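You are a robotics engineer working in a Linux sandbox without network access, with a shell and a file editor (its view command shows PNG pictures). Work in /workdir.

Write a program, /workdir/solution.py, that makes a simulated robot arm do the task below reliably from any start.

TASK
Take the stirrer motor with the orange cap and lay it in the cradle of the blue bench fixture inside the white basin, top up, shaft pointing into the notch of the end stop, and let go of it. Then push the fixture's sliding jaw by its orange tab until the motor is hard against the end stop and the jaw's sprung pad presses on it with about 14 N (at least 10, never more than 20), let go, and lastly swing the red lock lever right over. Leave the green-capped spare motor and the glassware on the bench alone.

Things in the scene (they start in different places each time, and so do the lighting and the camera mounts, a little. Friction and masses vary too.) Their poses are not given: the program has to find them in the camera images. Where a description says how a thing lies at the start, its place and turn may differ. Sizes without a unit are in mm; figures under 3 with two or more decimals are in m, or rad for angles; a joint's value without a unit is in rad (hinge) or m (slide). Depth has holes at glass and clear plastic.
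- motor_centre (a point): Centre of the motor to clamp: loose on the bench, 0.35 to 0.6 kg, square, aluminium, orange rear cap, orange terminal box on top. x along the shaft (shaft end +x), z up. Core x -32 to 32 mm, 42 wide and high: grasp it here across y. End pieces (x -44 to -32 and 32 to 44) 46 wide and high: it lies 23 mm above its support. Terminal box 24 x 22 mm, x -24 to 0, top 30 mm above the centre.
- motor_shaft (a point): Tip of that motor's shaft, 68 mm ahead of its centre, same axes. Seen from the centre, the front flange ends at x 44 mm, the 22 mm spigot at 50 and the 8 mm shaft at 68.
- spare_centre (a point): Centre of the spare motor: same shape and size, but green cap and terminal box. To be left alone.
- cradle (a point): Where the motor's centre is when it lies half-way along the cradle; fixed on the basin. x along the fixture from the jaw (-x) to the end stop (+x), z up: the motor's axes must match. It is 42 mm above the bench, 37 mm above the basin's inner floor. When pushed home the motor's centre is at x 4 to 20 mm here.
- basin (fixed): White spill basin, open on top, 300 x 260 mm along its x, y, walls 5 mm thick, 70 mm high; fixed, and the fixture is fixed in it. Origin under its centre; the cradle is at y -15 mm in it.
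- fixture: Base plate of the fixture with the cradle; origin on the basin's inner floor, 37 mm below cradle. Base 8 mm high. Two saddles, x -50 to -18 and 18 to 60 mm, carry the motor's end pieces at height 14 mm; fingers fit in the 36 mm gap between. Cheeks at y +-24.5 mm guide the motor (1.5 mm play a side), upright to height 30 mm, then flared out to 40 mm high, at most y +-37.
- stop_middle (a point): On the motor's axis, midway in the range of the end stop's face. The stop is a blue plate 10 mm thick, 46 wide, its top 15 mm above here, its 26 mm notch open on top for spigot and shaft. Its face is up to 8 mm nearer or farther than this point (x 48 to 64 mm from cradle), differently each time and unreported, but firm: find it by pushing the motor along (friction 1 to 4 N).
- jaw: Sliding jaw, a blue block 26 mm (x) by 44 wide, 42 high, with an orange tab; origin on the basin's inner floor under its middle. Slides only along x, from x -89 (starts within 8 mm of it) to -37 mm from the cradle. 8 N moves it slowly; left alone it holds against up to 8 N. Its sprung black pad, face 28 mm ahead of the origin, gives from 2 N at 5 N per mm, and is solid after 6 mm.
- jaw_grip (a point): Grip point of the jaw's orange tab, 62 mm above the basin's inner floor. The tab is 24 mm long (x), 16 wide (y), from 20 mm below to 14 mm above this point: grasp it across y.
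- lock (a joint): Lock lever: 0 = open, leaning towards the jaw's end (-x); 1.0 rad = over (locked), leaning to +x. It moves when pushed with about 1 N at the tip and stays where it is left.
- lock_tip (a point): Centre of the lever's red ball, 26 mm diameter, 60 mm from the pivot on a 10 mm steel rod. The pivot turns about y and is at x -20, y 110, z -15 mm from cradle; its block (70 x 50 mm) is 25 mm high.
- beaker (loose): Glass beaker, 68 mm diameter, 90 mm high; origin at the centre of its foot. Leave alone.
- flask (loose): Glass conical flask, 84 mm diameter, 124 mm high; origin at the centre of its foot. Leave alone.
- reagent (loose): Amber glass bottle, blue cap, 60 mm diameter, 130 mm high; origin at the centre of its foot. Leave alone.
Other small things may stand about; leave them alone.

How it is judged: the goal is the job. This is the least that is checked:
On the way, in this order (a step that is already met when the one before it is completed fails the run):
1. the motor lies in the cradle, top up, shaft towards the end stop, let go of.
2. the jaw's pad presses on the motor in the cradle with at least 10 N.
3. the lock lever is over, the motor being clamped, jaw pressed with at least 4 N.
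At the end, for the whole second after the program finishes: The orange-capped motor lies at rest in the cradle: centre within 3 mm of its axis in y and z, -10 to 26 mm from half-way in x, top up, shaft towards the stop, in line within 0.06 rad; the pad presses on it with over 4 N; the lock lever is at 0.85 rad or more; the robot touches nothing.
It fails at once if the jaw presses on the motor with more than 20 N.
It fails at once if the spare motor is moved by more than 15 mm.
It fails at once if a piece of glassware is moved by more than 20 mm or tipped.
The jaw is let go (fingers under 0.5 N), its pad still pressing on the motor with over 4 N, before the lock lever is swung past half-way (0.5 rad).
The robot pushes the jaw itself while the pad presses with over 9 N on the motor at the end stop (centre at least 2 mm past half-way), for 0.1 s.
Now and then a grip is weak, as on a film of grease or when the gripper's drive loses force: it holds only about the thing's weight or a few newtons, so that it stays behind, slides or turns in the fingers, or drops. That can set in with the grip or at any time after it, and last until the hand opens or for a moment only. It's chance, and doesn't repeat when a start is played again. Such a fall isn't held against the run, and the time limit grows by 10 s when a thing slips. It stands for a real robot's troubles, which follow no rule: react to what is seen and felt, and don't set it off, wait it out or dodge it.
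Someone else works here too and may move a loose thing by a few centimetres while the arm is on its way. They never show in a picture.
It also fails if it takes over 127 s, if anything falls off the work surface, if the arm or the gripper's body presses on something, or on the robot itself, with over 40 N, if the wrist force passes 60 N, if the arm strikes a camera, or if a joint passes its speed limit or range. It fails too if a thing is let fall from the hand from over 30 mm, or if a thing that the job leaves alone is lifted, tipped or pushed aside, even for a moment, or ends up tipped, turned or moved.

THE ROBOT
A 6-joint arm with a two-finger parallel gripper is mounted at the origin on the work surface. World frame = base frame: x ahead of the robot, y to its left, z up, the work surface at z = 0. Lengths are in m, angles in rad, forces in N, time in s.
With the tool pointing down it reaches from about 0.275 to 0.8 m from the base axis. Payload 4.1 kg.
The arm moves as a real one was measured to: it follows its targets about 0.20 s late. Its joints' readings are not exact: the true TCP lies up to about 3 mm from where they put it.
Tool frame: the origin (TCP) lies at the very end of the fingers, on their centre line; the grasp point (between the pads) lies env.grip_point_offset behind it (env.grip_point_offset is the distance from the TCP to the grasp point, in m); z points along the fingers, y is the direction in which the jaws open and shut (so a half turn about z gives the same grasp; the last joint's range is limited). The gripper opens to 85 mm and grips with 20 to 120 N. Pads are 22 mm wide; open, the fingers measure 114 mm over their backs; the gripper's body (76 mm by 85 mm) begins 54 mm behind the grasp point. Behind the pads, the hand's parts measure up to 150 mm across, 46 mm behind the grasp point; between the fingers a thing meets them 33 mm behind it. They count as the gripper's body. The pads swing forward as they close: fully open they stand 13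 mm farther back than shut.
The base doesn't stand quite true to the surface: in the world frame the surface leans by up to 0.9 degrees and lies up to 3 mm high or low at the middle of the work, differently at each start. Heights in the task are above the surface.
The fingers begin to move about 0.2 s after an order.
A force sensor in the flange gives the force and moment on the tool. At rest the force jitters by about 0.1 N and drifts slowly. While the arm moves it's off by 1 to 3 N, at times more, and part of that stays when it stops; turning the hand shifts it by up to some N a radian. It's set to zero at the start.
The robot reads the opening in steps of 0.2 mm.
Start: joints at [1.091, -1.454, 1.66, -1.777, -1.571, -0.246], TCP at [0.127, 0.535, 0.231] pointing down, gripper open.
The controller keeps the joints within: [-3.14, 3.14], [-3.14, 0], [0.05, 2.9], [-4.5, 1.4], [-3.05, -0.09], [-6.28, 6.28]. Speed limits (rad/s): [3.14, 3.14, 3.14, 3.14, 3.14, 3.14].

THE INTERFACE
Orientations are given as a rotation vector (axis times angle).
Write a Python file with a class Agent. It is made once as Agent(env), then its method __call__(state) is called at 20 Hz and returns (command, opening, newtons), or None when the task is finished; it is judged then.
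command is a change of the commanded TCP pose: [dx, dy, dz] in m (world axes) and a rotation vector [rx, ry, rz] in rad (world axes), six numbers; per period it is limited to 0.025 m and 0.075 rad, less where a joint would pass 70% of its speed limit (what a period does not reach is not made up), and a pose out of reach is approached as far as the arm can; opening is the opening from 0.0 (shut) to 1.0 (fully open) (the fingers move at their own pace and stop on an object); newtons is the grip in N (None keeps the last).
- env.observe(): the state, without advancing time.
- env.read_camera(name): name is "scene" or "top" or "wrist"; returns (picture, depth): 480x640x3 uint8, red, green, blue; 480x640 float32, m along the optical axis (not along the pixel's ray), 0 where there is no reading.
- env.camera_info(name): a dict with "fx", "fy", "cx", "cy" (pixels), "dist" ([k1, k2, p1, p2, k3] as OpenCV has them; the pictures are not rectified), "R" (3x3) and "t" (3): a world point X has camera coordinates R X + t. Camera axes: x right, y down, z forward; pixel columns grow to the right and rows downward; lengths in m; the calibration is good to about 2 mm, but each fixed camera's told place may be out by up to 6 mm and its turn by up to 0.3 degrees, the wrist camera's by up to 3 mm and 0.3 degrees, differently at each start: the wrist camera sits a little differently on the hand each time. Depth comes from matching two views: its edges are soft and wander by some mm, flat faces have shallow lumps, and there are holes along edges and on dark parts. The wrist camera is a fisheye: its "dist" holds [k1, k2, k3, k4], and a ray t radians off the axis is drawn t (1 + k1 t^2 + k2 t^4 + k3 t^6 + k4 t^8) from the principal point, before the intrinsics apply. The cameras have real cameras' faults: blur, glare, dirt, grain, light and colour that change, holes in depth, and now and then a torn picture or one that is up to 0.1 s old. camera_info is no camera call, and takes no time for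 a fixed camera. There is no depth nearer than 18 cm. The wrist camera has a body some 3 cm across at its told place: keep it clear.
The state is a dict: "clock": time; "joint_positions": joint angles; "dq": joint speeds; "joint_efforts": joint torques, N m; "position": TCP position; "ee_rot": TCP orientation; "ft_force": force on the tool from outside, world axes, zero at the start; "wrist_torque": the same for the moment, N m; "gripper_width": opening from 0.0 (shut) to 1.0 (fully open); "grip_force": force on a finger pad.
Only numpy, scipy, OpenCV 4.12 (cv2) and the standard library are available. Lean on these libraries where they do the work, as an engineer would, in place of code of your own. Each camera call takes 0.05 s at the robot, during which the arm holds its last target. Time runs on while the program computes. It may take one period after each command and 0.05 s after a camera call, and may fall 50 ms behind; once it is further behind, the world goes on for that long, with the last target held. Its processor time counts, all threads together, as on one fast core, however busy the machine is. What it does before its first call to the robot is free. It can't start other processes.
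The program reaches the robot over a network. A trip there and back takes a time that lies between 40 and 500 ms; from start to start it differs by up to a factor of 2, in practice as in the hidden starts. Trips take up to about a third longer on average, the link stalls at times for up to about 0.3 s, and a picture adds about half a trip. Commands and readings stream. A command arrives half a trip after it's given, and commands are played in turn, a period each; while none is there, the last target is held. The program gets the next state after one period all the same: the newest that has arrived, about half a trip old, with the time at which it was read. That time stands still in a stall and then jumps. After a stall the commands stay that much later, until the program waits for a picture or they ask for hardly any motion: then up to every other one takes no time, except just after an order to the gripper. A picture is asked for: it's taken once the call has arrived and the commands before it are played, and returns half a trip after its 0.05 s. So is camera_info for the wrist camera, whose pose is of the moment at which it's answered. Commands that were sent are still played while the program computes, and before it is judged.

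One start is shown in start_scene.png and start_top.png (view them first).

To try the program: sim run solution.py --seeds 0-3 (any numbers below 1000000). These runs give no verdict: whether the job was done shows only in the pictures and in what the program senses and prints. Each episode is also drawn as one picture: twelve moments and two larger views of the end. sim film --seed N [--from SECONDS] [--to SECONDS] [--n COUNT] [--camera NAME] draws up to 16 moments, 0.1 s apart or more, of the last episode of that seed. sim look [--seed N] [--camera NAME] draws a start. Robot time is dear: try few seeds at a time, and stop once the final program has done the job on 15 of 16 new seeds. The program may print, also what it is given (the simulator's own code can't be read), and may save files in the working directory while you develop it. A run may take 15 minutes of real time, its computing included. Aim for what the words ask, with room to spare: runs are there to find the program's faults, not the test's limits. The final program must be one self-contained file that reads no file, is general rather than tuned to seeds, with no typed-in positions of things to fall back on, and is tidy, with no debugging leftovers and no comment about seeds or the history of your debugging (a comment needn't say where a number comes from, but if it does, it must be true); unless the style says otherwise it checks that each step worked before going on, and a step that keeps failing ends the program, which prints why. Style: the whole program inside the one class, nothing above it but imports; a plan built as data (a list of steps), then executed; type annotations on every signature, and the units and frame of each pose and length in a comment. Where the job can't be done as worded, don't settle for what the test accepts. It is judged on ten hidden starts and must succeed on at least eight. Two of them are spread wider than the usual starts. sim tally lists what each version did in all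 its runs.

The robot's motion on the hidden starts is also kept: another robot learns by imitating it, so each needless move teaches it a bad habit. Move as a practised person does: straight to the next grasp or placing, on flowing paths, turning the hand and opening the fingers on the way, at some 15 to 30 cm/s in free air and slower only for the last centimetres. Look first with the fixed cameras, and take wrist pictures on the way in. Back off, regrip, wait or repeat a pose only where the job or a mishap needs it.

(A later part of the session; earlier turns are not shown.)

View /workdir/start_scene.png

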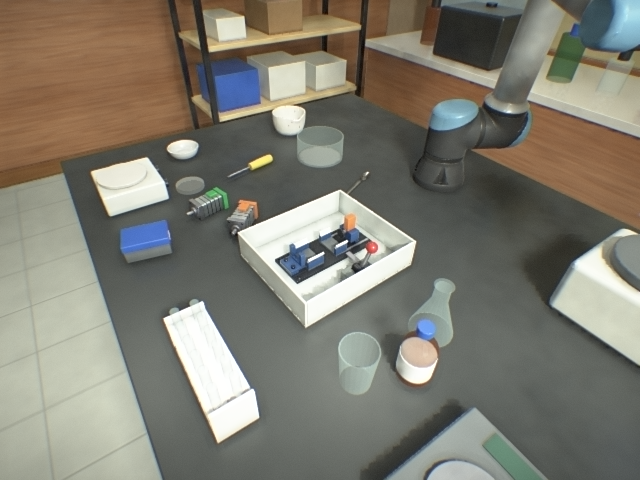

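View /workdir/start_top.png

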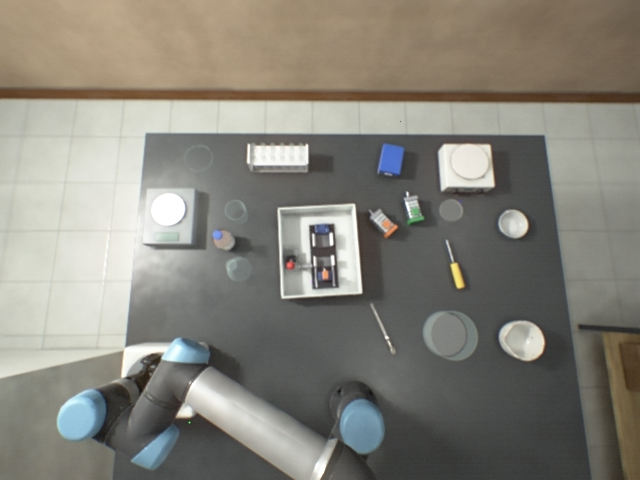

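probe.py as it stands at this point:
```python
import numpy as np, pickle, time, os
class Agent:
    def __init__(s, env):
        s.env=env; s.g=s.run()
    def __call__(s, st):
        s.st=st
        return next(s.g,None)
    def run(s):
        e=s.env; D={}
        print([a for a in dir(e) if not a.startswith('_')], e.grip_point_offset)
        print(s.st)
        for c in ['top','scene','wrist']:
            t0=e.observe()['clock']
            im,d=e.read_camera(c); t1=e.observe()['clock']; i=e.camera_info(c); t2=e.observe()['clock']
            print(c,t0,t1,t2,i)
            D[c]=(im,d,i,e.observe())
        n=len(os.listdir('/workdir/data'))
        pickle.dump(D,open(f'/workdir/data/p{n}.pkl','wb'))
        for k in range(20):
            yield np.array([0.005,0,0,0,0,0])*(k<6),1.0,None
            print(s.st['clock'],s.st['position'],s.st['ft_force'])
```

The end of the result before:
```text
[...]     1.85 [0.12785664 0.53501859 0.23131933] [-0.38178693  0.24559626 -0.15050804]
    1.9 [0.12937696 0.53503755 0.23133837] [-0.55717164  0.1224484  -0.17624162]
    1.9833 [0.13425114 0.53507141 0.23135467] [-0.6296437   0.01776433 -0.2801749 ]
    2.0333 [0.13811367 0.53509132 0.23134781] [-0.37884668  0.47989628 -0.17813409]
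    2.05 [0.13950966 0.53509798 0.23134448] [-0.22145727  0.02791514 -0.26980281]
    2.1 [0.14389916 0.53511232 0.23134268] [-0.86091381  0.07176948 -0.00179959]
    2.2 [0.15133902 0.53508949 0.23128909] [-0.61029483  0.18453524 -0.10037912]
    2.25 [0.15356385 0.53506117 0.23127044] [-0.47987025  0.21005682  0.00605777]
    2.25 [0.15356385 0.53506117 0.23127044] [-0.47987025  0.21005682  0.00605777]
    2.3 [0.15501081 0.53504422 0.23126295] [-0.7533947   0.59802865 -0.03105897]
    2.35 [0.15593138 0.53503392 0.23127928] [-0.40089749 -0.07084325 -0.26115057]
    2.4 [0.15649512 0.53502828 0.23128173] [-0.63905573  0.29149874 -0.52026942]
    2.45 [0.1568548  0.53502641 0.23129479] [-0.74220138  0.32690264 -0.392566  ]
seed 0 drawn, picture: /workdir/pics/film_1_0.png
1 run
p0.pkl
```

```bash
cd /workdir; cat > v.py <<'E'
import pickle,numpy as np,cv2
from scipy.spatial.transform import Rotation as Ro
np.set_printoptions(precision=4,suppress=True)
D=pickle.load(open('data/p0.pkl','rb'))
im,d,i,st=D['wrist']
Rt=Ro.from_rotvec(st['ee_rot']).as_matrix()
print(Rt); C=-i['R'].T@i['t']; print(C, Rt.T@(C-st['position'])); print(Rt.T@i['R'].T)
rows=[]
for c in D:
    im,d,i,st=D[c]
    print(c,-i['R'].T@i['t'],(d>0).mean())
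    v,u=np.mgrid[:480,:640]
    x=(u-i['cx'])/i['fx'];y=(v-i['cy'])/i['fy']
    if c=='wrist':
        r=np.hypot(x,y); th=np.linspace(0,1.7,500);k=i['dist']
        t=np.interp(r,th*(1+k[0]*th**2+k[1]*th**4+k[2]*th**6+k[3]*th**8),th); s=np.tan(t)/r;x=x*s;y=y*s
    P=(np.dstack([x*d,y*d,d])-i['t'])@i['R']
    h=cv2.applyColorMap(np.clip((P[...,2]+.02)/.12*255,0,255).astype('u1'),cv2.COLORMAP_TURBO);h[d==0]=0
    rows.append(np.hstack([im[...,::-1],h]))
cv2.imwrite('m.png',np.vstack(rows))
E
python3 v.py
```

View /workdir/m.png

```text
[[ 0.2317  0.9728  0.    ]
 [ 0.9728 -0.2317  0.    ]
 [ 0.      0.     -1.    ]]
[0.1669 0.6027 0.3745] [ 0.075   0.0227 -0.1432]
[[-0.0001 -0.956  -0.2933]
 [ 1.      0.0001 -0.0005]
 [ 0.0005 -0.2933  0.956 ]]
top [0.3188 0.1105 1.1995] 0.9681673177083333
scene [0.8871 0.6376 0.6507] 0.936611328125
wrist [0.1669 0.6027 0.3745] 0.25573567708333333
```

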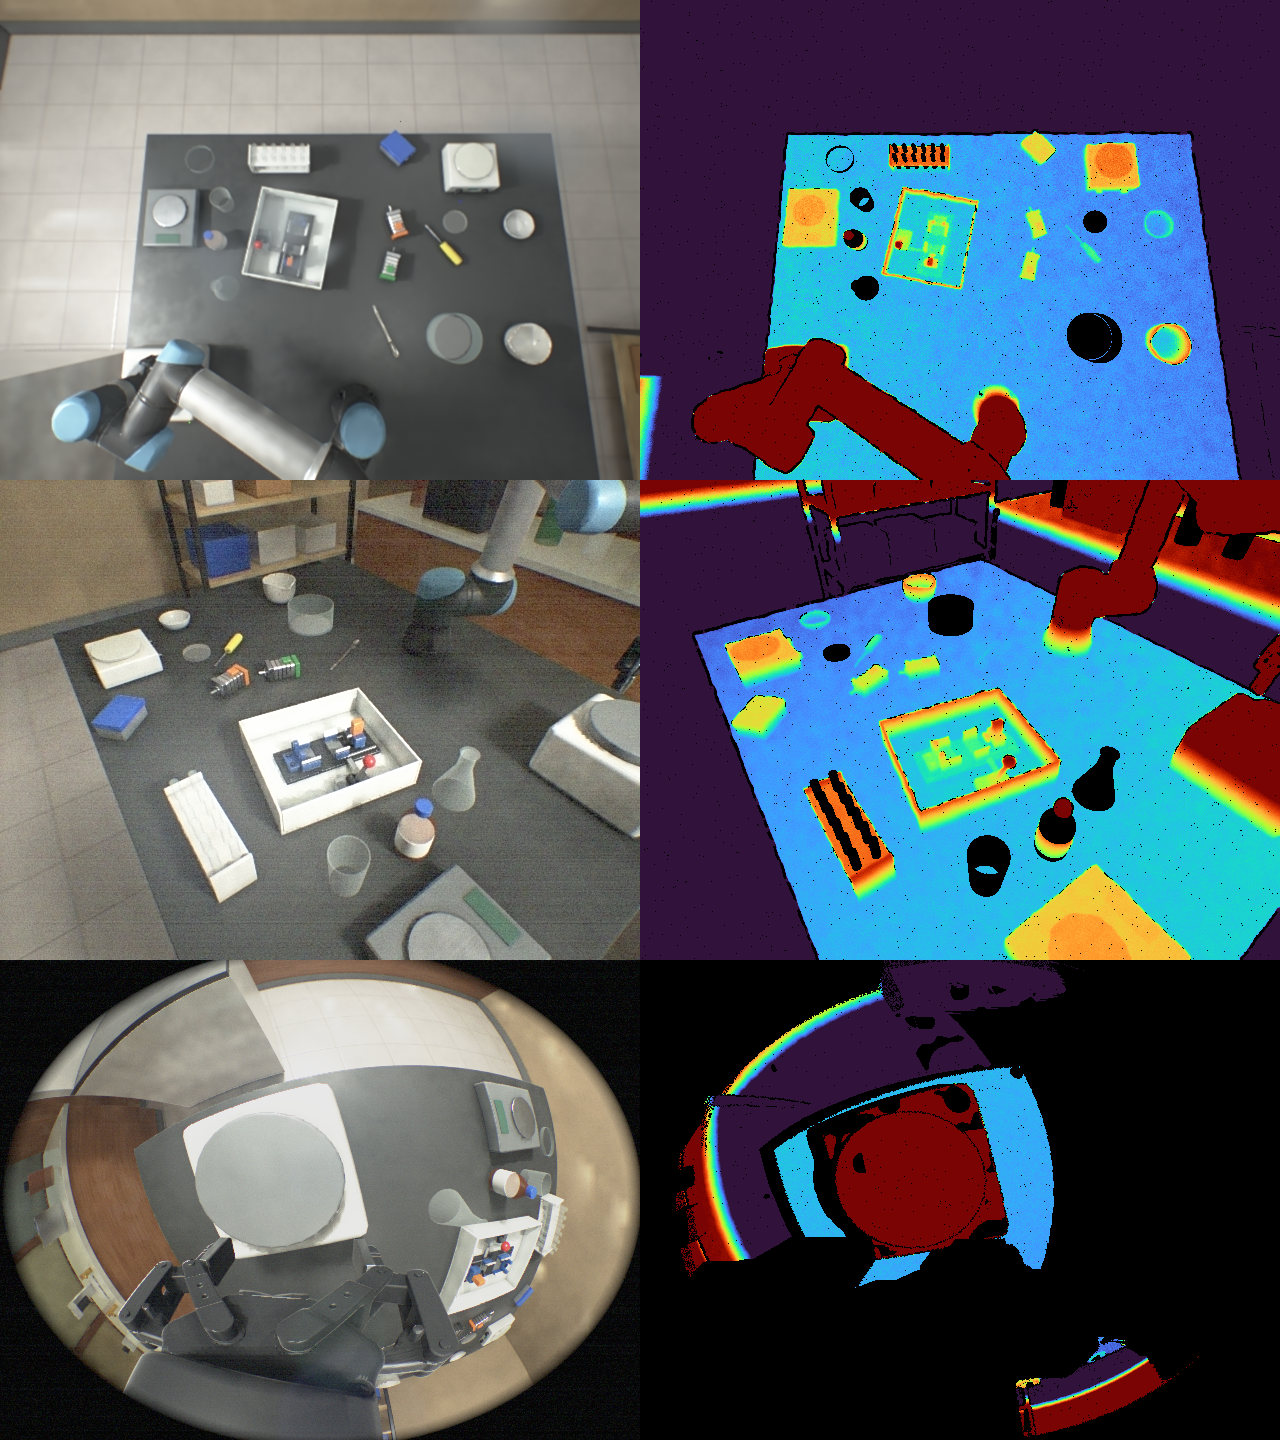

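```bash
cd /workdir; cat > probe.py <<'E'
import numpy as np, pickle, os
class Agent:
    def __init__(s, env): s.env=env
    def __call__(s, st):
        e=s.env; D={}
        for c in ['top','scene']:
            im,d=e.read_camera(c); D[c]=(im,d,e.camera_info(c),e.observe())
        tag=abs(int(D['top'][2]['t'][0]*1e5))
        pickle.dump(D,open(f'/workdir/data/s{tag}.pkl','wb')); print(tag)
E
for s in 2 3 6 8 11; do sim run probe.py --seeds $s | head -5; done; ls data
```

```text
seed 2: ran (2.52 s)
  peaks (forces smoothed over 0.04 s; joint_speed as a share of its limit): {'wrist_N': 0.02, 'joint_speed': 0.0}
  printed:
    10935
1 run
seed 3: ran (2.55 s)
  peaks (forces smoothed over 0.04 s; joint_speed as a share of its limit): {'wrist_N': 0.02, 'joint_speed': 0.0}
  printed:
    13141
1 run
seed 6: ran (2.32 s)
  peaks (forces smoothed over 0.04 s; joint_speed as a share of its limit): {'wrist_N': 0.02, 'joint_speed': 0.0}
  printed:
    10826
1 run
seed 8: ran (2.48 s)
  peaks (forces smoothed over 0.04 s; joint_speed as a share of its limit): {'wrist_N': 0.02, 'joint_speed': 0.0}
  printed:
    9603
1 run
seed 11: ran (2.13 s)
  peaks (forces smoothed over 0.04 s; joint_speed as a share of its limit): {'wrist_N': 0.03, 'joint_speed': 0.0}
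  printed:
    14297
1 run
p0.pkl
s10826.pkl
s10935.pkl
s13141.pkl
s14297.pkl
s9603.pkl
```

```bash
cd /workdir; cat > v.py <<'E'
import pickle,numpy as np,cv2,glob
np.set_printoptions(precision=4,suppress=True)
rows=[]
for f in sorted(glob.glob('data/[ps]*.pkl')):
  D=pickle.load(open(f,'rb'));row=[]
  for c in ['top','scene']:
    im,d,i,st=D[c]
    v,u=np.mgrid[:480,:640]
    x=(u-i['cx'])/i['fx'];y=(v-i['cy'])/i['fy']
    P=(np.dstack([x*d,y*d,d])-i['t'])@i['R']
    m=(d>0)&(P[...,0]>.2)&(P[...,0]<.8)&(abs(P[...,1])<.45)&(abs(P[...,2])<.025)
    Q=P[m];A=np.c_[Q[:,:2]-[.5,0],np.ones(len(Q))];w=np.ones(len(Q),bool)
    for th in (.01,.005,.004,.004):
        p=np.linalg.lstsq(A[w],Q[w,2],rcond=None)[0];r=Q[:,2]-A@p;w=abs(r)<th
    print(f,c,p,r[w].std(),st['clock'],i['dist'])
    H=P[...,2]-(P[...,:2]-[.5,0])@p[:2]-p[2]
    h=cv2.applyColorMap(np.clip((H+.01)/.1*255,0,255).astype('u1'),cv2.COLORMAP_TURBO);h[d==0]=0
    sl=np.s_[170:310,220:470] if c=='top' else np.s_[160:342,150:475]
    for a in (im[...,::-1],h): row.append(cv2.resize(a[sl],(500,280),interpolation=cv2.INTER_NEAREST))
  rows.append(np.hstack(row))
cv2.imwrite('m.png',np.vstack(rows))
E
python3 v.py
```

View /workdir/m.png

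```text
data/p0.pkl top [-0.0008  0.0108  0.0062] 0.00199145119021511 0.2667 [0. 0. 0. 0. 0.]
data/p0.pkl scene [-0.0043  0.012   0.0059] 0.0014740316642363614 0.8 [0. 0. 0. 0. 0.]
data/s10826.pkl top [-0.0096 -0.0009  0.0039] 0.0019939299985157026 0.325 [0. 0. 0. 0. 0.]
data/s10826.pkl scene [-0.0092  0.0026  0.0049] 0.001476020894256105 0.875 [0. 0. 0. 0. 0.]
data/s10935.pkl top [0.0069 0.0118 0.001 ] 0.0020233212451331375 0.4083 [0. 0. 0. 0. 0.]
data/s10935.pkl scene [ 0.0033  0.0153 -0.0084] 0.0014555582859991478 1.0167 [0. 0. 0. 0. 0.]
data/s13141.pkl top [ 0.0152  0.0015 -0.0018] 0.0019938523971256496 0.4583 [0. 0. 0. 0. 0.]
data/s13141.pkl scene [ 0.016   0.0022 -0.0051] 0.0013959877464950019 1.0667 [0. 0. 0. 0. 0.]
data/s14297.pkl top [ 0.0021 -0.004   0.0001] 0.0020145795308186797 0.3083 [0. 0. 0. 0. 0.]
data/s14297.pkl scene [ 0.0026 -0.0054 -0.0052] 0.0014499787052089988 0.6833 [0. 0. 0. 0. 0.]
data/s9603.pkl top [-0.0049 -0.0005  0.0062] 0.001995349010965315 0.425 [0. 0. 0. 0. 0.]
data/s9603.pkl scene [-0.0024 -0.0054 -0.0012] 0.0014202109444640433 1.0167 [0. 0. 0. 0. 0.]
```

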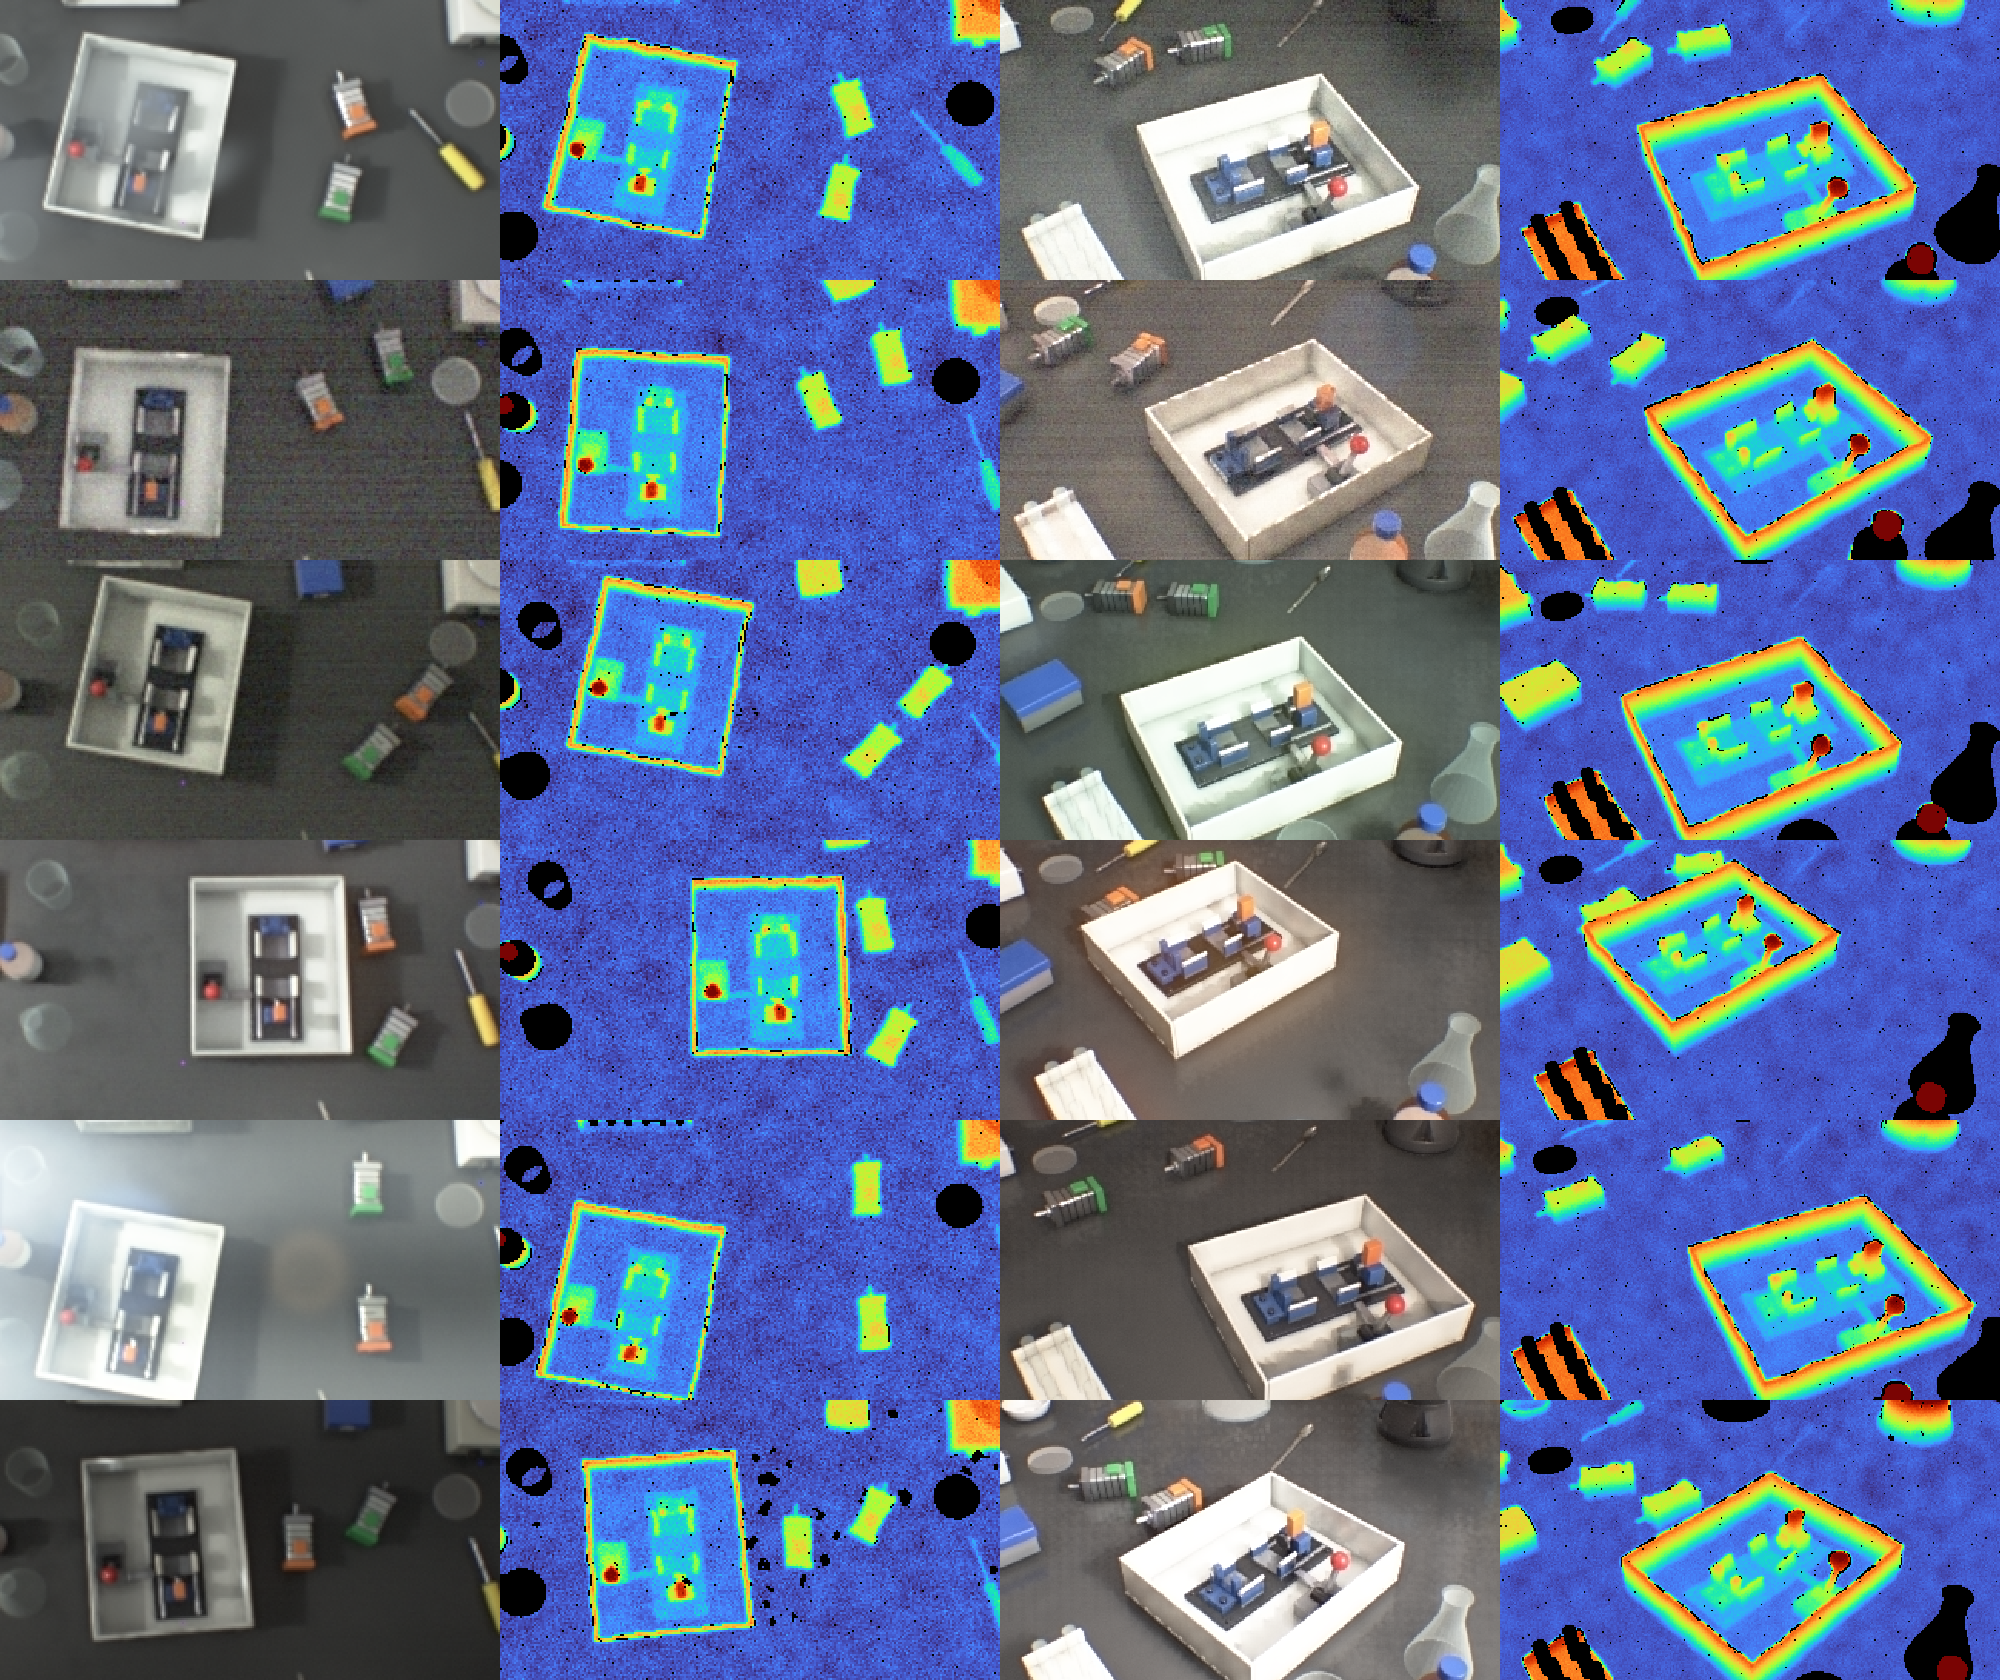

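```bash
cd /workdir; cat > probe.py <<'E'
import numpy as np, pickle, os, cv2
from scipy.spatial.transform import Rotation as Ro
from scipy.optimize import least_squares
def cloud(d,i):
    v,u=np.mgrid[:480,:640]
    return (np.dstack([(u-i['cx'])/i['fx']*d,(v-i['cy'])/i['fy']*d,d])-i['t'])@i['R']
def coarse(im,d,i):
    P=cloud(d,i)
    ok=(d>0)&(P[...,0]>.2)&(P[...,0]<.85)&(abs(P[...,1])<.5)
    Q=P[ok&(abs(P[...,2])<.025)][::5];A=np.c_[Q[:,:2],np.ones(len(Q))];w=np.ones(len(Q),bool)
    for th in (.01,.005,.004,.004):
        p=np.linalg.lstsq(A[w],Q[w,2],rcond=None)[0];w=abs(Q[:,2]-A@p)<th
    H=P[...,2]-P[...,:2]@p[:2]-p[2]
    n,L,S,_=cv2.connectedComponentsWithStats((ok&(H>.03)&(H<.1)).astype('u1'))
    f=im.astype(float);o=f[...,0]-f[...,1]
    best=0
    for k in range(1,n):
        if S[k,4]<80: continue
        q=P[L==k][:,:2];c,s,a=cv2.minAreaRect(q.astype('f4'));a=np.radians(a)+(np.pi/2 if s[1]>s[0] else 0)
        if np.cos(a)<0:a+=np.pi
        if abs(max(s)-.3)<.03 and abs(min(s)-.26)<.03: basin=(np.array(c),a)
        if abs(max(s)-.09)<.025 and abs(min(s)-.046)<.015 and o[L==k].mean()>best: best=o[L==k].mean();motor=(np.array(c),a)
    return p,basin,motor
class Agent:
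    def __init__(s, env): s.env=env;s.g=s.run();s.D={};s.log=[]
    def __call__(s, st):
        s.st=st;s.log.append(dict(st,cmd=getattr(s,'p',st['position']).copy()))
        r=next(s.g,None)
        if r is None: s.D['log']=s.log;pickle.dump(s.D,open(f'/workdir/data/w{s.tag}.pkl','wb'))
        return r
    def go(s,p,R,v,o,N=None):
        p0,R0=s.p,s.R;rv=(R*R0.inv()).as_rotvec();n=int(max(np.linalg.norm(p-p0)/v,np.linalg.norm(rv)/.7,.3)*20)
        for k in range(1,n+1):
            u=k/n;u=u*u*(3-2*u);q=p0+u*(p-p0);Q=Ro.from_rotvec(rv*u)*R0
            c=np.r_[q-s.p,(Q*s.R.inv()).as_rotvec()];s.p,s.R=q,Q
            yield c,o,N
    def wait(s,n,o,N=None):
        for k in range(n): yield np.zeros(6),o,N
    def pic(s,name):
        im,d=s.env.read_camera('wrist');st=s.env.observe();s.D[name]=(im,d,s.env.camera_info('wrist'),st)
    def run(s):
        e=s.env;D=s.D
        for c in ['top','scene']:
            im,d=e.read_camera(c); D[c]=(im,d,e.camera_info(c),e.observe())
        s.tag=abs(int(D['top'][2]['t'][0]*1e5));print(s.tag)
        pl,(b,by),(m,my)=coarse(*D['top'][:3]);D['coarse']=pl,b,by,m,my
        s.p=s.st['position'].copy();s.R=Ro.from_rotvec(s.st['ee_rot'])
        def Z(a):return Ro.from_euler('z',a)*Ro.from_euler('x',np.pi)
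        def at(c,a,x,y,z):
            q=c+Ro.from_euler('z',a).apply([x,y,0])[:2];return np.r_[q,z+q@pl[:2]]
        yield from s.go(at(b,by,0,-.015,.2),Z(by),.25,.8);yield from s.wait(8,.8);s.pic('basin')
        yield from s.go(at(m,my,0,0,.16),Z(my),.25,.8);yield from s.wait(8,.8);s.pic('high')
        yield from s.go(at(m,my,0,0,.075),Z(my),.15,.8);yield from s.wait(8,.8);s.pic('low')
        yield from s.go(at(m,my,0,0,.013),Z(my),.08,.8);yield from s.wait(5,.8)
        yield from s.wait(20,0,60);s.pic('grip')
        yield from s.go(at(m,my,0,0,.11),Z(my),.15,0)
        yield from s.go(at(b,by,-.002,-.015,.11),Z(by),.2,0);yield from s.wait(8,0);s.pic('over')
        yield from s.go(at(b,by,-.002,-.015,.075),Z(by),.1,0);yield from s.wait(8,0);s.pic('over2')
        f0=s.st['ft_force'].copy()
        for k in range(200):
            if np.linalg.norm(s.st['ft_force']-f0)>8:break
            dz=-.001 if s.p[2]>.04 else -.0003
            s.p=s.p+[0,0,dz];yield np.array([0,0,dz,0,0,0]),0,None
        yield from s.wait(10,0);s.pic('down')
        yield from s.wait(12,.7)
        yield from s.go(s.p+[0,0,.08],s.R,.1,.7);yield from s.wait(8,.7);s.pic('placed')
        yield from s.go(at(b,by,-.085,-.015,.1),Z(by),.1,.45);yield from s.wait(8,.45);s.pic('tab')
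E
sim run probe.py --seeds 0; ls data
```

```text
seed 0: ran (24.15 s, 0.05 s of it while the program computed)
  peaks (forces smoothed over 0.04 s; joint_speed as a share of its limit): {'wrist_N': 43.94, 'joint_speed': 0.33}
  printed:
    12069
seed 0 drawn, picture: /workdir/pics/film_7_0.png
1 run
p0.pkl
s10826.pkl
s10935.pkl
s13141.pkl
s14297.pkl
s9603.pkl
w12069.pkl
```

```bash
cd /workdir; cat > v2.py <<'E'
import pickle,numpy as np,cv2,sys
from scipy.spatial.transform import Rotation as Ro
np.set_printoptions(precision=4,suppress=True,linewidth=200)
D=pickle.load(open(sys.argv[1],'rb'));print(D['coarse'])
ims=[]
for c in ['basin','high','low','grip','over','over2','down','placed','tab']:
    im,d,i,st=D[c]
    Rt=Ro.from_rotvec(st['ee_rot']).as_matrix();C=-i['R'].T@i['t']
    print(c,st['clock'],st['position'],Rt.T@(C-st['position']),Ro.from_matrix(Rt.T@i['R'].T).as_rotvec(),(d>0).mean())
    ims.append(im[...,::-1])
cv2.imwrite('m.png',np.vstack([np.hstack(ims[k:k+3]) for k in (0,3,6)]))
for s in D['log'][::2]: print(round(s['clock'],2),s['cmd'],s['position'],s['ft_force'].round(1),s['wrist_torque'].round(2),round(s['gripper_width']*85,1),round(s['grip_force'],1))
E
python3 v2.py data/w12069.pkl | awk 'NR<12 || NR>75'
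```

View /workdir/m.png

```text
(array([-0.0011,  0.0104,  0.0067]), array([0.557 , 0.2107]), np.float64(6.085583414827615), array([ 0.5989, -0.149 ]), np.float64(0.26659329414313065))
basin 3.85 [0.554  0.1961 0.2014] [ 0.0751  0.0228 -0.1432] [-0.2332 -0.234   1.5585] 0.24233072916666668
high 6.425 [ 0.5989 -0.1488  0.1578] [ 0.075   0.0228 -0.1431] [-0.2333 -0.234   1.5579] 0.2640201822916667
low 8.0583 [ 0.5989 -0.1489  0.0729] [ 0.075   0.0227 -0.143 ] [-0.2333 -0.2339  1.5582] 0.18561848958333332
grip 10.8083 [ 0.5991 -0.1491  0.0111] [ 0.075   0.0227 -0.1432] [-0.2332 -0.234   1.5581] 0.024342447916666666
over 14.175 [0.5519 0.1962 0.111 ] [ 0.075   0.0226 -0.1432] [-0.2332 -0.234   1.5584] 0.18506184895833333
over2 15.7583 [0.5518 0.1963 0.0761] [ 0.075   0.0227 -0.1431] [-0.2332 -0.234   1.5581] 0.12636067708333334
down 17.7583 [0.5538 0.197  0.0637] [ 0.075   0.0227 -0.1432] [-0.2332 -0.234   1.5581] 0.10494791666666667
placed 20.3583 [0.5521 0.1964 0.1403] [ 0.075   0.0227 -0.1432] [-0.2333 -0.234   1.5581] 0.228359375
tab 22.4417 [0.4708 0.2127 0.1017] [ 0.075   0.0227 -0.1431] [-0.2333 -0.234   1.5581] 0.15552083333333333
0.0 [0.1274 0.535  0.2313] [0.1274 0.535  0.2313] [0. 0. 0.] [-0. -0.  0.] 85.0 0.0
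9.55 [ 0.5989 -0.149   0.0108] [ 0.5989 -0.1489  0.0146] [ 7.8 -6.9 -0.2] [-0.22 -0.26 -0.08] 68.1 0.0
9.64 [ 0.5989 -0.149   0.0108] [ 0.5989 -0.1489  0.0124] [ 8.1 -7.3  0.3] [-0.24 -0.27 -0.07] 68.1 0.0
9.76 [ 0.5989 -0.149   0.0108] [ 0.5989 -0.1489  0.0113] [ 7.7 -7.3  0.4] [-0.24 -0.26 -0.08] 68.1 0.0
9.87 [ 0.5989 -0.149   0.0108] [ 0.5989 -0.1489  0.011 ] [ 7.7 -7.2  0.2] [-0.25 -0.28 -0.08] 67.5 0.0
9.95 [ 0.5989 -0.149   0.0108] [ 0.5989 -0.1489  0.0109] [ 7.8 -7.2  0.7] [-0.24 -0.28 -0.08] 56.3 0.0
10.02 [ 0.5989 -0.149   0.0108] [ 0.5989 -0.1489  0.0109] [ 7.5 -7.3  0.6] [-0.25 -0.27 -0.07] 46.2 0.0
10.16 [ 0.5989 -0.149   0.0108] [ 0.5991 -0.149   0.0111] [ 8.2 -7.   3.9] [-0.18 -0.24 -0.08] 41.0 62.7
10.24 [ 0.5989 -0.149   0.0108] [ 0.5991 -0.1491  0.0111] [ 8.2 -7.1  4. ] [-0.16 -0.24 -0.09] 41.0 62.7
10.35 [ 0.5989 -0.149   0.0108] [ 0.5991 -0.1491  0.0111] [ 8.1 -7.1  3.8] [-0.16 -0.23 -0.08] 41.0 62.7
11.16 [ 0.5989 -0.149   0.018 ] [ 0.5991 -0.1491  0.0111] [ 7.9 -7.   3.9] [-0.16 -0.24 -0.09] 41.0 62.7
11.28 [ 0.5989 -0.149   0.036 ] [ 0.5991 -0.1491  0.0111] [ 7.9 -7.   3.8] [-0.17 -0.24 -0.08] 41.0 62.7
11.37 [ 0.5989 -0.149   0.0593] [ 0.5991 -0.149   0.0111] [ 7.9 -7.   3.9] [-0.17 -0.23 -0.07] 41.0 62.7
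11.47 [ 0.5989 -0.149   0.0827] [ 0.5989 -0.1489  0.0113] [ 8.  -6.8 -5.2] [-0.21 -0.27 -0.08] 41.0 61.9
11.57 [ 0.5989 -0.149   0.1006] [ 0.5984 -0.1487  0.0147] [ 7.7 -6.6 -6.2] [-0.23 -0.28 -0.07] 41.0 61.8
11.66 [ 0.5989 -0.149   0.1078] [ 0.5985 -0.1487  0.0248] [ 7.9 -7.2 -5.5] [-0.22 -0.29 -0.08] 41.0 61.8
11.77 [ 0.5984 -0.1455  0.1078] [ 0.5988 -0.1489  0.0439] [ 7.5 -7.2 -4.5] [-0.23 -0.27 -0.08] 41.0 61.9
11.87 [ 0.5971 -0.1357  0.1079] [ 0.5991 -0.149   0.062 ] [ 6.8 -7.  -5.2] [-0.22 -0.27 -0.08] 41.0 61.9
11.96 [ 0.5951 -0.1205  0.1081] [ 0.5991 -0.149   0.0787] [ 8.5 -7.  -4.7] [-0.23 -0.29 -0.08] 41.0 61.9
12.03 [ 0.5924 -0.1006  0.1083] [ 0.5992 -0.1491  0.0895] [ 7.8 -7.4 -4.1] [-0.25 -0.28 -0.07] 41.0 61.9
12.09 [ 0.5892 -0.0769  0.1086] [ 0.5992 -0.1489  0.0973] [ 8.3 -6.8 -3.5] [-0.26 -0.29 -0.08] 41.0 61.9
12.21 [ 0.5855 -0.0503  0.1088] [ 0.5986 -0.1464  0.1041] [ 7.7 -8.1 -3.9] [-0.35 -0.3  -0.08] 41.0 61.9
12.35 [ 0.5816 -0.0215  0.1091] [ 0.597  -0.1355  0.1067] [ 8.3 -7.9 -4.3] [-0.39 -0.29 -0.08] 41.0 61.9
12.45 [0.5776 0.0085 0.1095] [ 0.5952 -0.1218  0.1073] [ 7.1 -8.4 -3.7] [-0.38 -0.31 -0.08] 41.0 61.9
12.56 [0.5735 0.0389 0.1098] [ 0.5926 -0.1017  0.1078] [ 7.9 -7.6 -4.4] [-0.37 -0.3  -0.08] 41.0 61.9
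12.66 [0.5694 0.0689 0.1101] [ 0.5898 -0.0791  0.1081] [ 8.4 -9.2 -4. ] [-0.37 -0.3  -0.09] 41.0 61.9
12.75 [0.5655 0.0977 0.1104] [ 0.5868 -0.0557  0.1084] [ 7.2 -9.2 -3.6] [-0.34 -0.3  -0.09] 41.0 61.9
12.88 [0.5619 0.1243 0.1107] [ 0.5822 -0.0208  0.1088] [ 7.8 -9.  -4.3] [-0.34 -0.31 -0.1 ] 41.0 61.9
12.97 [0.5587 0.148  0.1109] [0.5783 0.0086 0.1091] [  9.1 -10.   -3.9] [-0.33 -0.32 -0.11] 41.0 61.9
13.07 [0.556  0.1679 0.1111] [0.5744 0.0385 0.1094] [ 9.1 -9.5 -4.4] [-0.32 -0.31 -0.12] 41.0 61.9
13.14 [0.5539 0.1832 0.1113] [0.5717 0.0582 0.1096] [  8.7 -10.8  -4.2] [-0.32 -0.3  -0.11] 41.0 61.9
13.28 [0.5526 0.1929 0.1114] [0.5664 0.0961 0.11  ] [ 7.9 -9.9 -5.3] [-0.31 -0.29 -0.11] 41.0 62.0
13.38 [0.5521 0.1964 0.1114] [0.5628 0.1222 0.1103] [ 8.4 -9.7 -4.9] [-0.28 -0.29 -0.11] 41.0 62.0
13.47 [0.5521 0.1964 0.1114] [0.5598 0.1435 0.1105] [  7.6 -10.4  -3.9] [-0.29 -0.28 -0.12] 41.0 62.0
13.53 [0.5521 0.1964 0.1114] [0.5578 0.1572 0.1107] [ 8.1 -9.8 -5.1] [-0.27 -0.29 -0.12] 41.0 62.0
13.62 [0.5521 0.1964 0.1114] [0.5555 0.1728 0.1108] [  7.8 -11.1  -5. ] [-0.27 -0.28 -0.13] 41.0 62.0
13.78 [0.5521 0.1964 0.1114] [0.553 0.189 0.111] [  8.  -11.   -3.8] [-0.26 -0.28 -0.13] 41.0 62.0
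14.61 [0.5521 0.1964 0.1045] [0.5519 0.1964 0.111 ] [  8.  -11.9  -4.2] [-0.41 -0.29 -0.12] 41.0 62.0
14.71 [0.5521 0.1964 0.0902] [0.5519 0.1964 0.111 ] [  8.1 -11.9  -4.3] [-0.4  -0.29 -0.12] 41.0 62.0
14.78 [0.5521 0.1964 0.0784] [0.5519 0.1964 0.111 ] [  8.1 -11.9  -4.4] [-0.4  -0.29 -0.12] 41.0 62.0
14.92 [0.5521 0.1964 0.0764] [0.552  0.1964 0.1101] [  8.2 -12.2  -3.6] [-0.4  -0.29 -0.12] 41.0 62.0
15.02 [0.5521 0.1964 0.0764] [0.5521 0.1964 0.1044] [  8.  -11.9  -3.5] [-0.38 -0.32 -0.12] 41.0 62.0
15.12 [0.5521 0.1964 0.0764] [0.5521 0.1964 0.0945] [  8.  -11.3  -3.7] [-0.38 -0.29 -0.13] 41.0 62.0
15.17 [0.5521 0.1964 0.0764] [0.552  0.1964 0.0893] [  7.5 -11.1  -4.3] [-0.4  -0.3  -0.12] 41.0 62.0
16.06 [0.5521 0.1964 0.0754] [0.5518 0.1964 0.0761] [  8.4 -11.6  -4.2] [-0.39 -0.3  -0.13] 41.0 61.9
16.14 [0.5521 0.1964 0.0734] [0.5518 0.1963 0.076 ] [  8.4 -11.5  -4. ] [-0.38 -0.3  -0.11] 41.0 61.9
16.22 [0.5521 0.1964 0.0714] [0.5518 0.1963 0.0761] [  8.2 -11.5  -3.9] [-0.4  -0.3  -0.13] 41.0 61.9
16.32 [0.5521 0.1964 0.0694] [0.5518 0.1964 0.0761] [  8.  -11.4  -4.1] [-0.38 -0.3  -0.12] 41.0 61.9
16.4 [0.5521 0.1964 0.0674] [0.5519 0.1964 0.076 ] [  8.  -11.7  -4. ] [-0.39 -0.29 -0.12] 41.0 61.9
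16.54 [0.5521 0.1964 0.0654] [0.5519 0.1964 0.0746] [  8.3 -11.4  -4. ] [-0.39 -0.3  -0.12] 41.0 61.9
16.63 [0.5521 0.1964 0.0634] [0.5519 0.1964 0.0731] [  8.1 -11.4  -4. ] [-0.37 -0.29 -0.12] 41.0 61.9
16.77 [0.5521 0.1964 0.0614] [0.5518 0.1964 0.0706] [  7.1 -11.6  -2.4] [-0.37 -0.17 -0.11] 41.0 61.9
16.86 [0.5521 0.1964 0.0604] [0.5525 0.1964 0.0698] [  4.7 -11.8  14.4] [-0.5  -0.03 -0.16] 41.0 63.8
16.89 [0.5521 0.1964 0.0604] [0.5528 0.1965 0.0696] [  4.  -12.2  19.4] [-0.57  0.06 -0.16] 41.0 64.5
17.07 [0.5521 0.1964 0.0604] [0.5539 0.1967 0.0677] [ 2.9 -9.8 29.5] [ 0.02 -0.2  -0.1 ] 41.0 66.3
17.14 [0.5521 0.1964 0.0604] [0.5538 0.1968 0.0663] [  1.9 -10.4  30.6] [-0.16 -0.03 -0.11] 41.0 66.9
17.25 [0.5521 0.1964 0.0604] [0.5535 0.1969 0.0644] [ -4.3 -10.1  34.1] [-0.08  1.4  -0.1 ] 41.0 68.1
18.14 [0.5521 0.1964 0.0604] [0.5538 0.197  0.0637] [ -6.6 -11.3  41.8] [-0.27  1.93 -0.13] 41.0 69.0
18.27 [0.5521 0.1964 0.0604] [0.5538 0.197  0.0637] [ -6.6 -11.   41.4] [-0.27  1.93 -0.13] 41.0 69.0
18.38 [0.5521 0.1964 0.0604] [0.5538 0.197  0.0637] [ -6.7 -11.   41.6] [-0.27  1.94 -0.13] 41.0 69.0
18.49 [0.5521 0.1964 0.0604] [0.5538 0.197  0.0637] [ -6.6 -11.1  41.6] [-0.28  1.94 -0.14] 41.0 69.0
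18.57 [0.5521 0.1964 0.0604] [0.5538 0.197  0.0637] [ -6.6 -11.2  41.8] [-0.27  1.94 -0.13] 41.0 69.0
18.63 [0.5521 0.1964 0.0604] [0.553  0.1967 0.0625] [  7.8 -11.5  -1. ] [-0.44 -0.23 -0.13] 45.7 0.0
18.77 [0.5521 0.1964 0.0615] [0.5521 0.1964 0.0605] [  8.  -11.5   0.1] [-0.39 -0.28 -0.12] 59.4 0.0
18.89 [0.5521 0.1964 0.0688] [0.5521 0.1964 0.0605] [  8.2 -11.4   0.3] [-0.4  -0.29 -0.12] 59.6 0.0
18.95 [0.5521 0.1964 0.0812] [0.5521 0.1964 0.0604] [  8.2 -11.5   0.1] [-0.39 -0.28 -0.11] 59.6 0.0
19.08 [0.5521 0.1964 0.0964] [0.5521 0.1964 0.0605] [  8.  -11.5   0.1] [-0.4  -0.28 -0.11] 59.6 0.0
19.18 [0.5521 0.1964 0.1123] [0.5521 0.1964 0.061 ] [  7.9 -11.5   0. ] [-0.39 -0.28 -0.12] 59.6 0.0
19.29 [0.5521 0.1964 0.1264] [0.552  0.1964 0.0637] [  7.7 -11.6  -1.2] [-0.39 -0.26 -0.12] 59.6 0.0
19.36 [0.5521 0.1964 0.1366] [0.552  0.1964 0.0677] [  7.6 -12.1  -2.1] [-0.42 -0.27 -0.12] 59.6 0.0
19.49 [0.5521 0.1964 0.1404] [0.5521 0.1964 0.0811] [  8.5 -11.8  -1.1] [-0.39 -0.29 -0.11] 59.6 0.0
19.57 [0.5521 0.1964 0.1404] [0.5523 0.1964 0.0911] [  8.4 -11.9  -0.8] [-0.4  -0.28 -0.12] 59.6 0.0
19.69 [0.5521 0.1964 0.1404] [0.5524 0.1964 0.1092] [  8.2 -12.   -0.8] [-0.41 -0.29 -0.13] 59.6 0.0
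19.79 [0.5521 0.1964 0.1404] [0.5525 0.1964 0.1224] [  7.7 -11.5  -0.3] [-0.4  -0.27 -0.12] 59.6 0.0
19.88 [0.5521 0.1964 0.1404] [0.5525 0.1964 0.1315] [  7.7 -11.6  -0.2] [-0.39 -0.27 -0.12] 59.6 0.0
20.69 [0.5493 0.1969 0.1391] [0.5521 0.1964 0.1404] [  8.5 -11.6  -0.3] [-0.4  -0.29 -0.13] 59.6 0.0
20.83 [0.5418 0.1984 0.1356] [0.5521 0.1964 0.1404] [  8.3 -11.6  -0.3] [-0.4  -0.28 -0.13] 59.6 0.0
20.93 [0.531  0.2006 0.1304] [0.5521 0.1964 0.1404] [  8.4 -11.6  -0.8] [-0.41 -0.29 -0.12] 59.6 0.0
21.03 [0.5182 0.2032 0.1243] [0.5518 0.1964 0.1403] [  8.6 -11.5  -0.5] [-0.4  -0.32 -0.12] 59.6 0.0
21.13 [0.5047 0.2059 0.1179] [0.5495 0.1969 0.1392] [  9.  -11.5  -0.1] [-0.41 -0.36 -0.13] 54.9 0.0
21.23 [0.4918 0.2084 0.1117] [0.5442 0.198  0.1367] [  9.7 -12.    0.3] [-0.42 -0.36 -0.14] 40.2 0.0
21.33 [0.481  0.2106 0.1066] [0.5372 0.1994 0.1333] [  9.3 -11.6   0.4] [-0.4  -0.32 -0.12] 38.3 0.0
21.44 [0.4735 0.2121 0.103 ] [0.5282 0.2012 0.1291] [  8.4 -11.4   0.4] [-0.39 -0.33 -0.13] 38.3 0.0
21.54 [0.4707 0.2127 0.1017] [0.5171 0.2035 0.1237] [  8.3 -11.5   0.5] [-0.41 -0.32 -0.13] 38.3 0.0
21.64 [0.4707 0.2127 0.1017] [0.5048 0.206  0.1179] [  8.6 -10.7  -0.2] [-0.38 -0.29 -0.12] 38.3 0.0
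21.72 [0.4707 0.2127 0.1017] [0.4958 0.2078 0.1136] [  8.5 -11.7   0.1] [-0.41 -0.28 -0.13] 38.3 0.0
21.84 [0.4707 0.2127 0.1017] [0.483  0.2104 0.1075] [  8.6 -11.3   0.2] [-0.38 -0.24 -0.13] 38.3 0.0
21.91 [0.4707 0.2127 0.1017] [0.478  0.2113 0.1052] [  8.1 -11.6   0.6] [-0.38 -0.23 -0.12] 38.3 0.0
```

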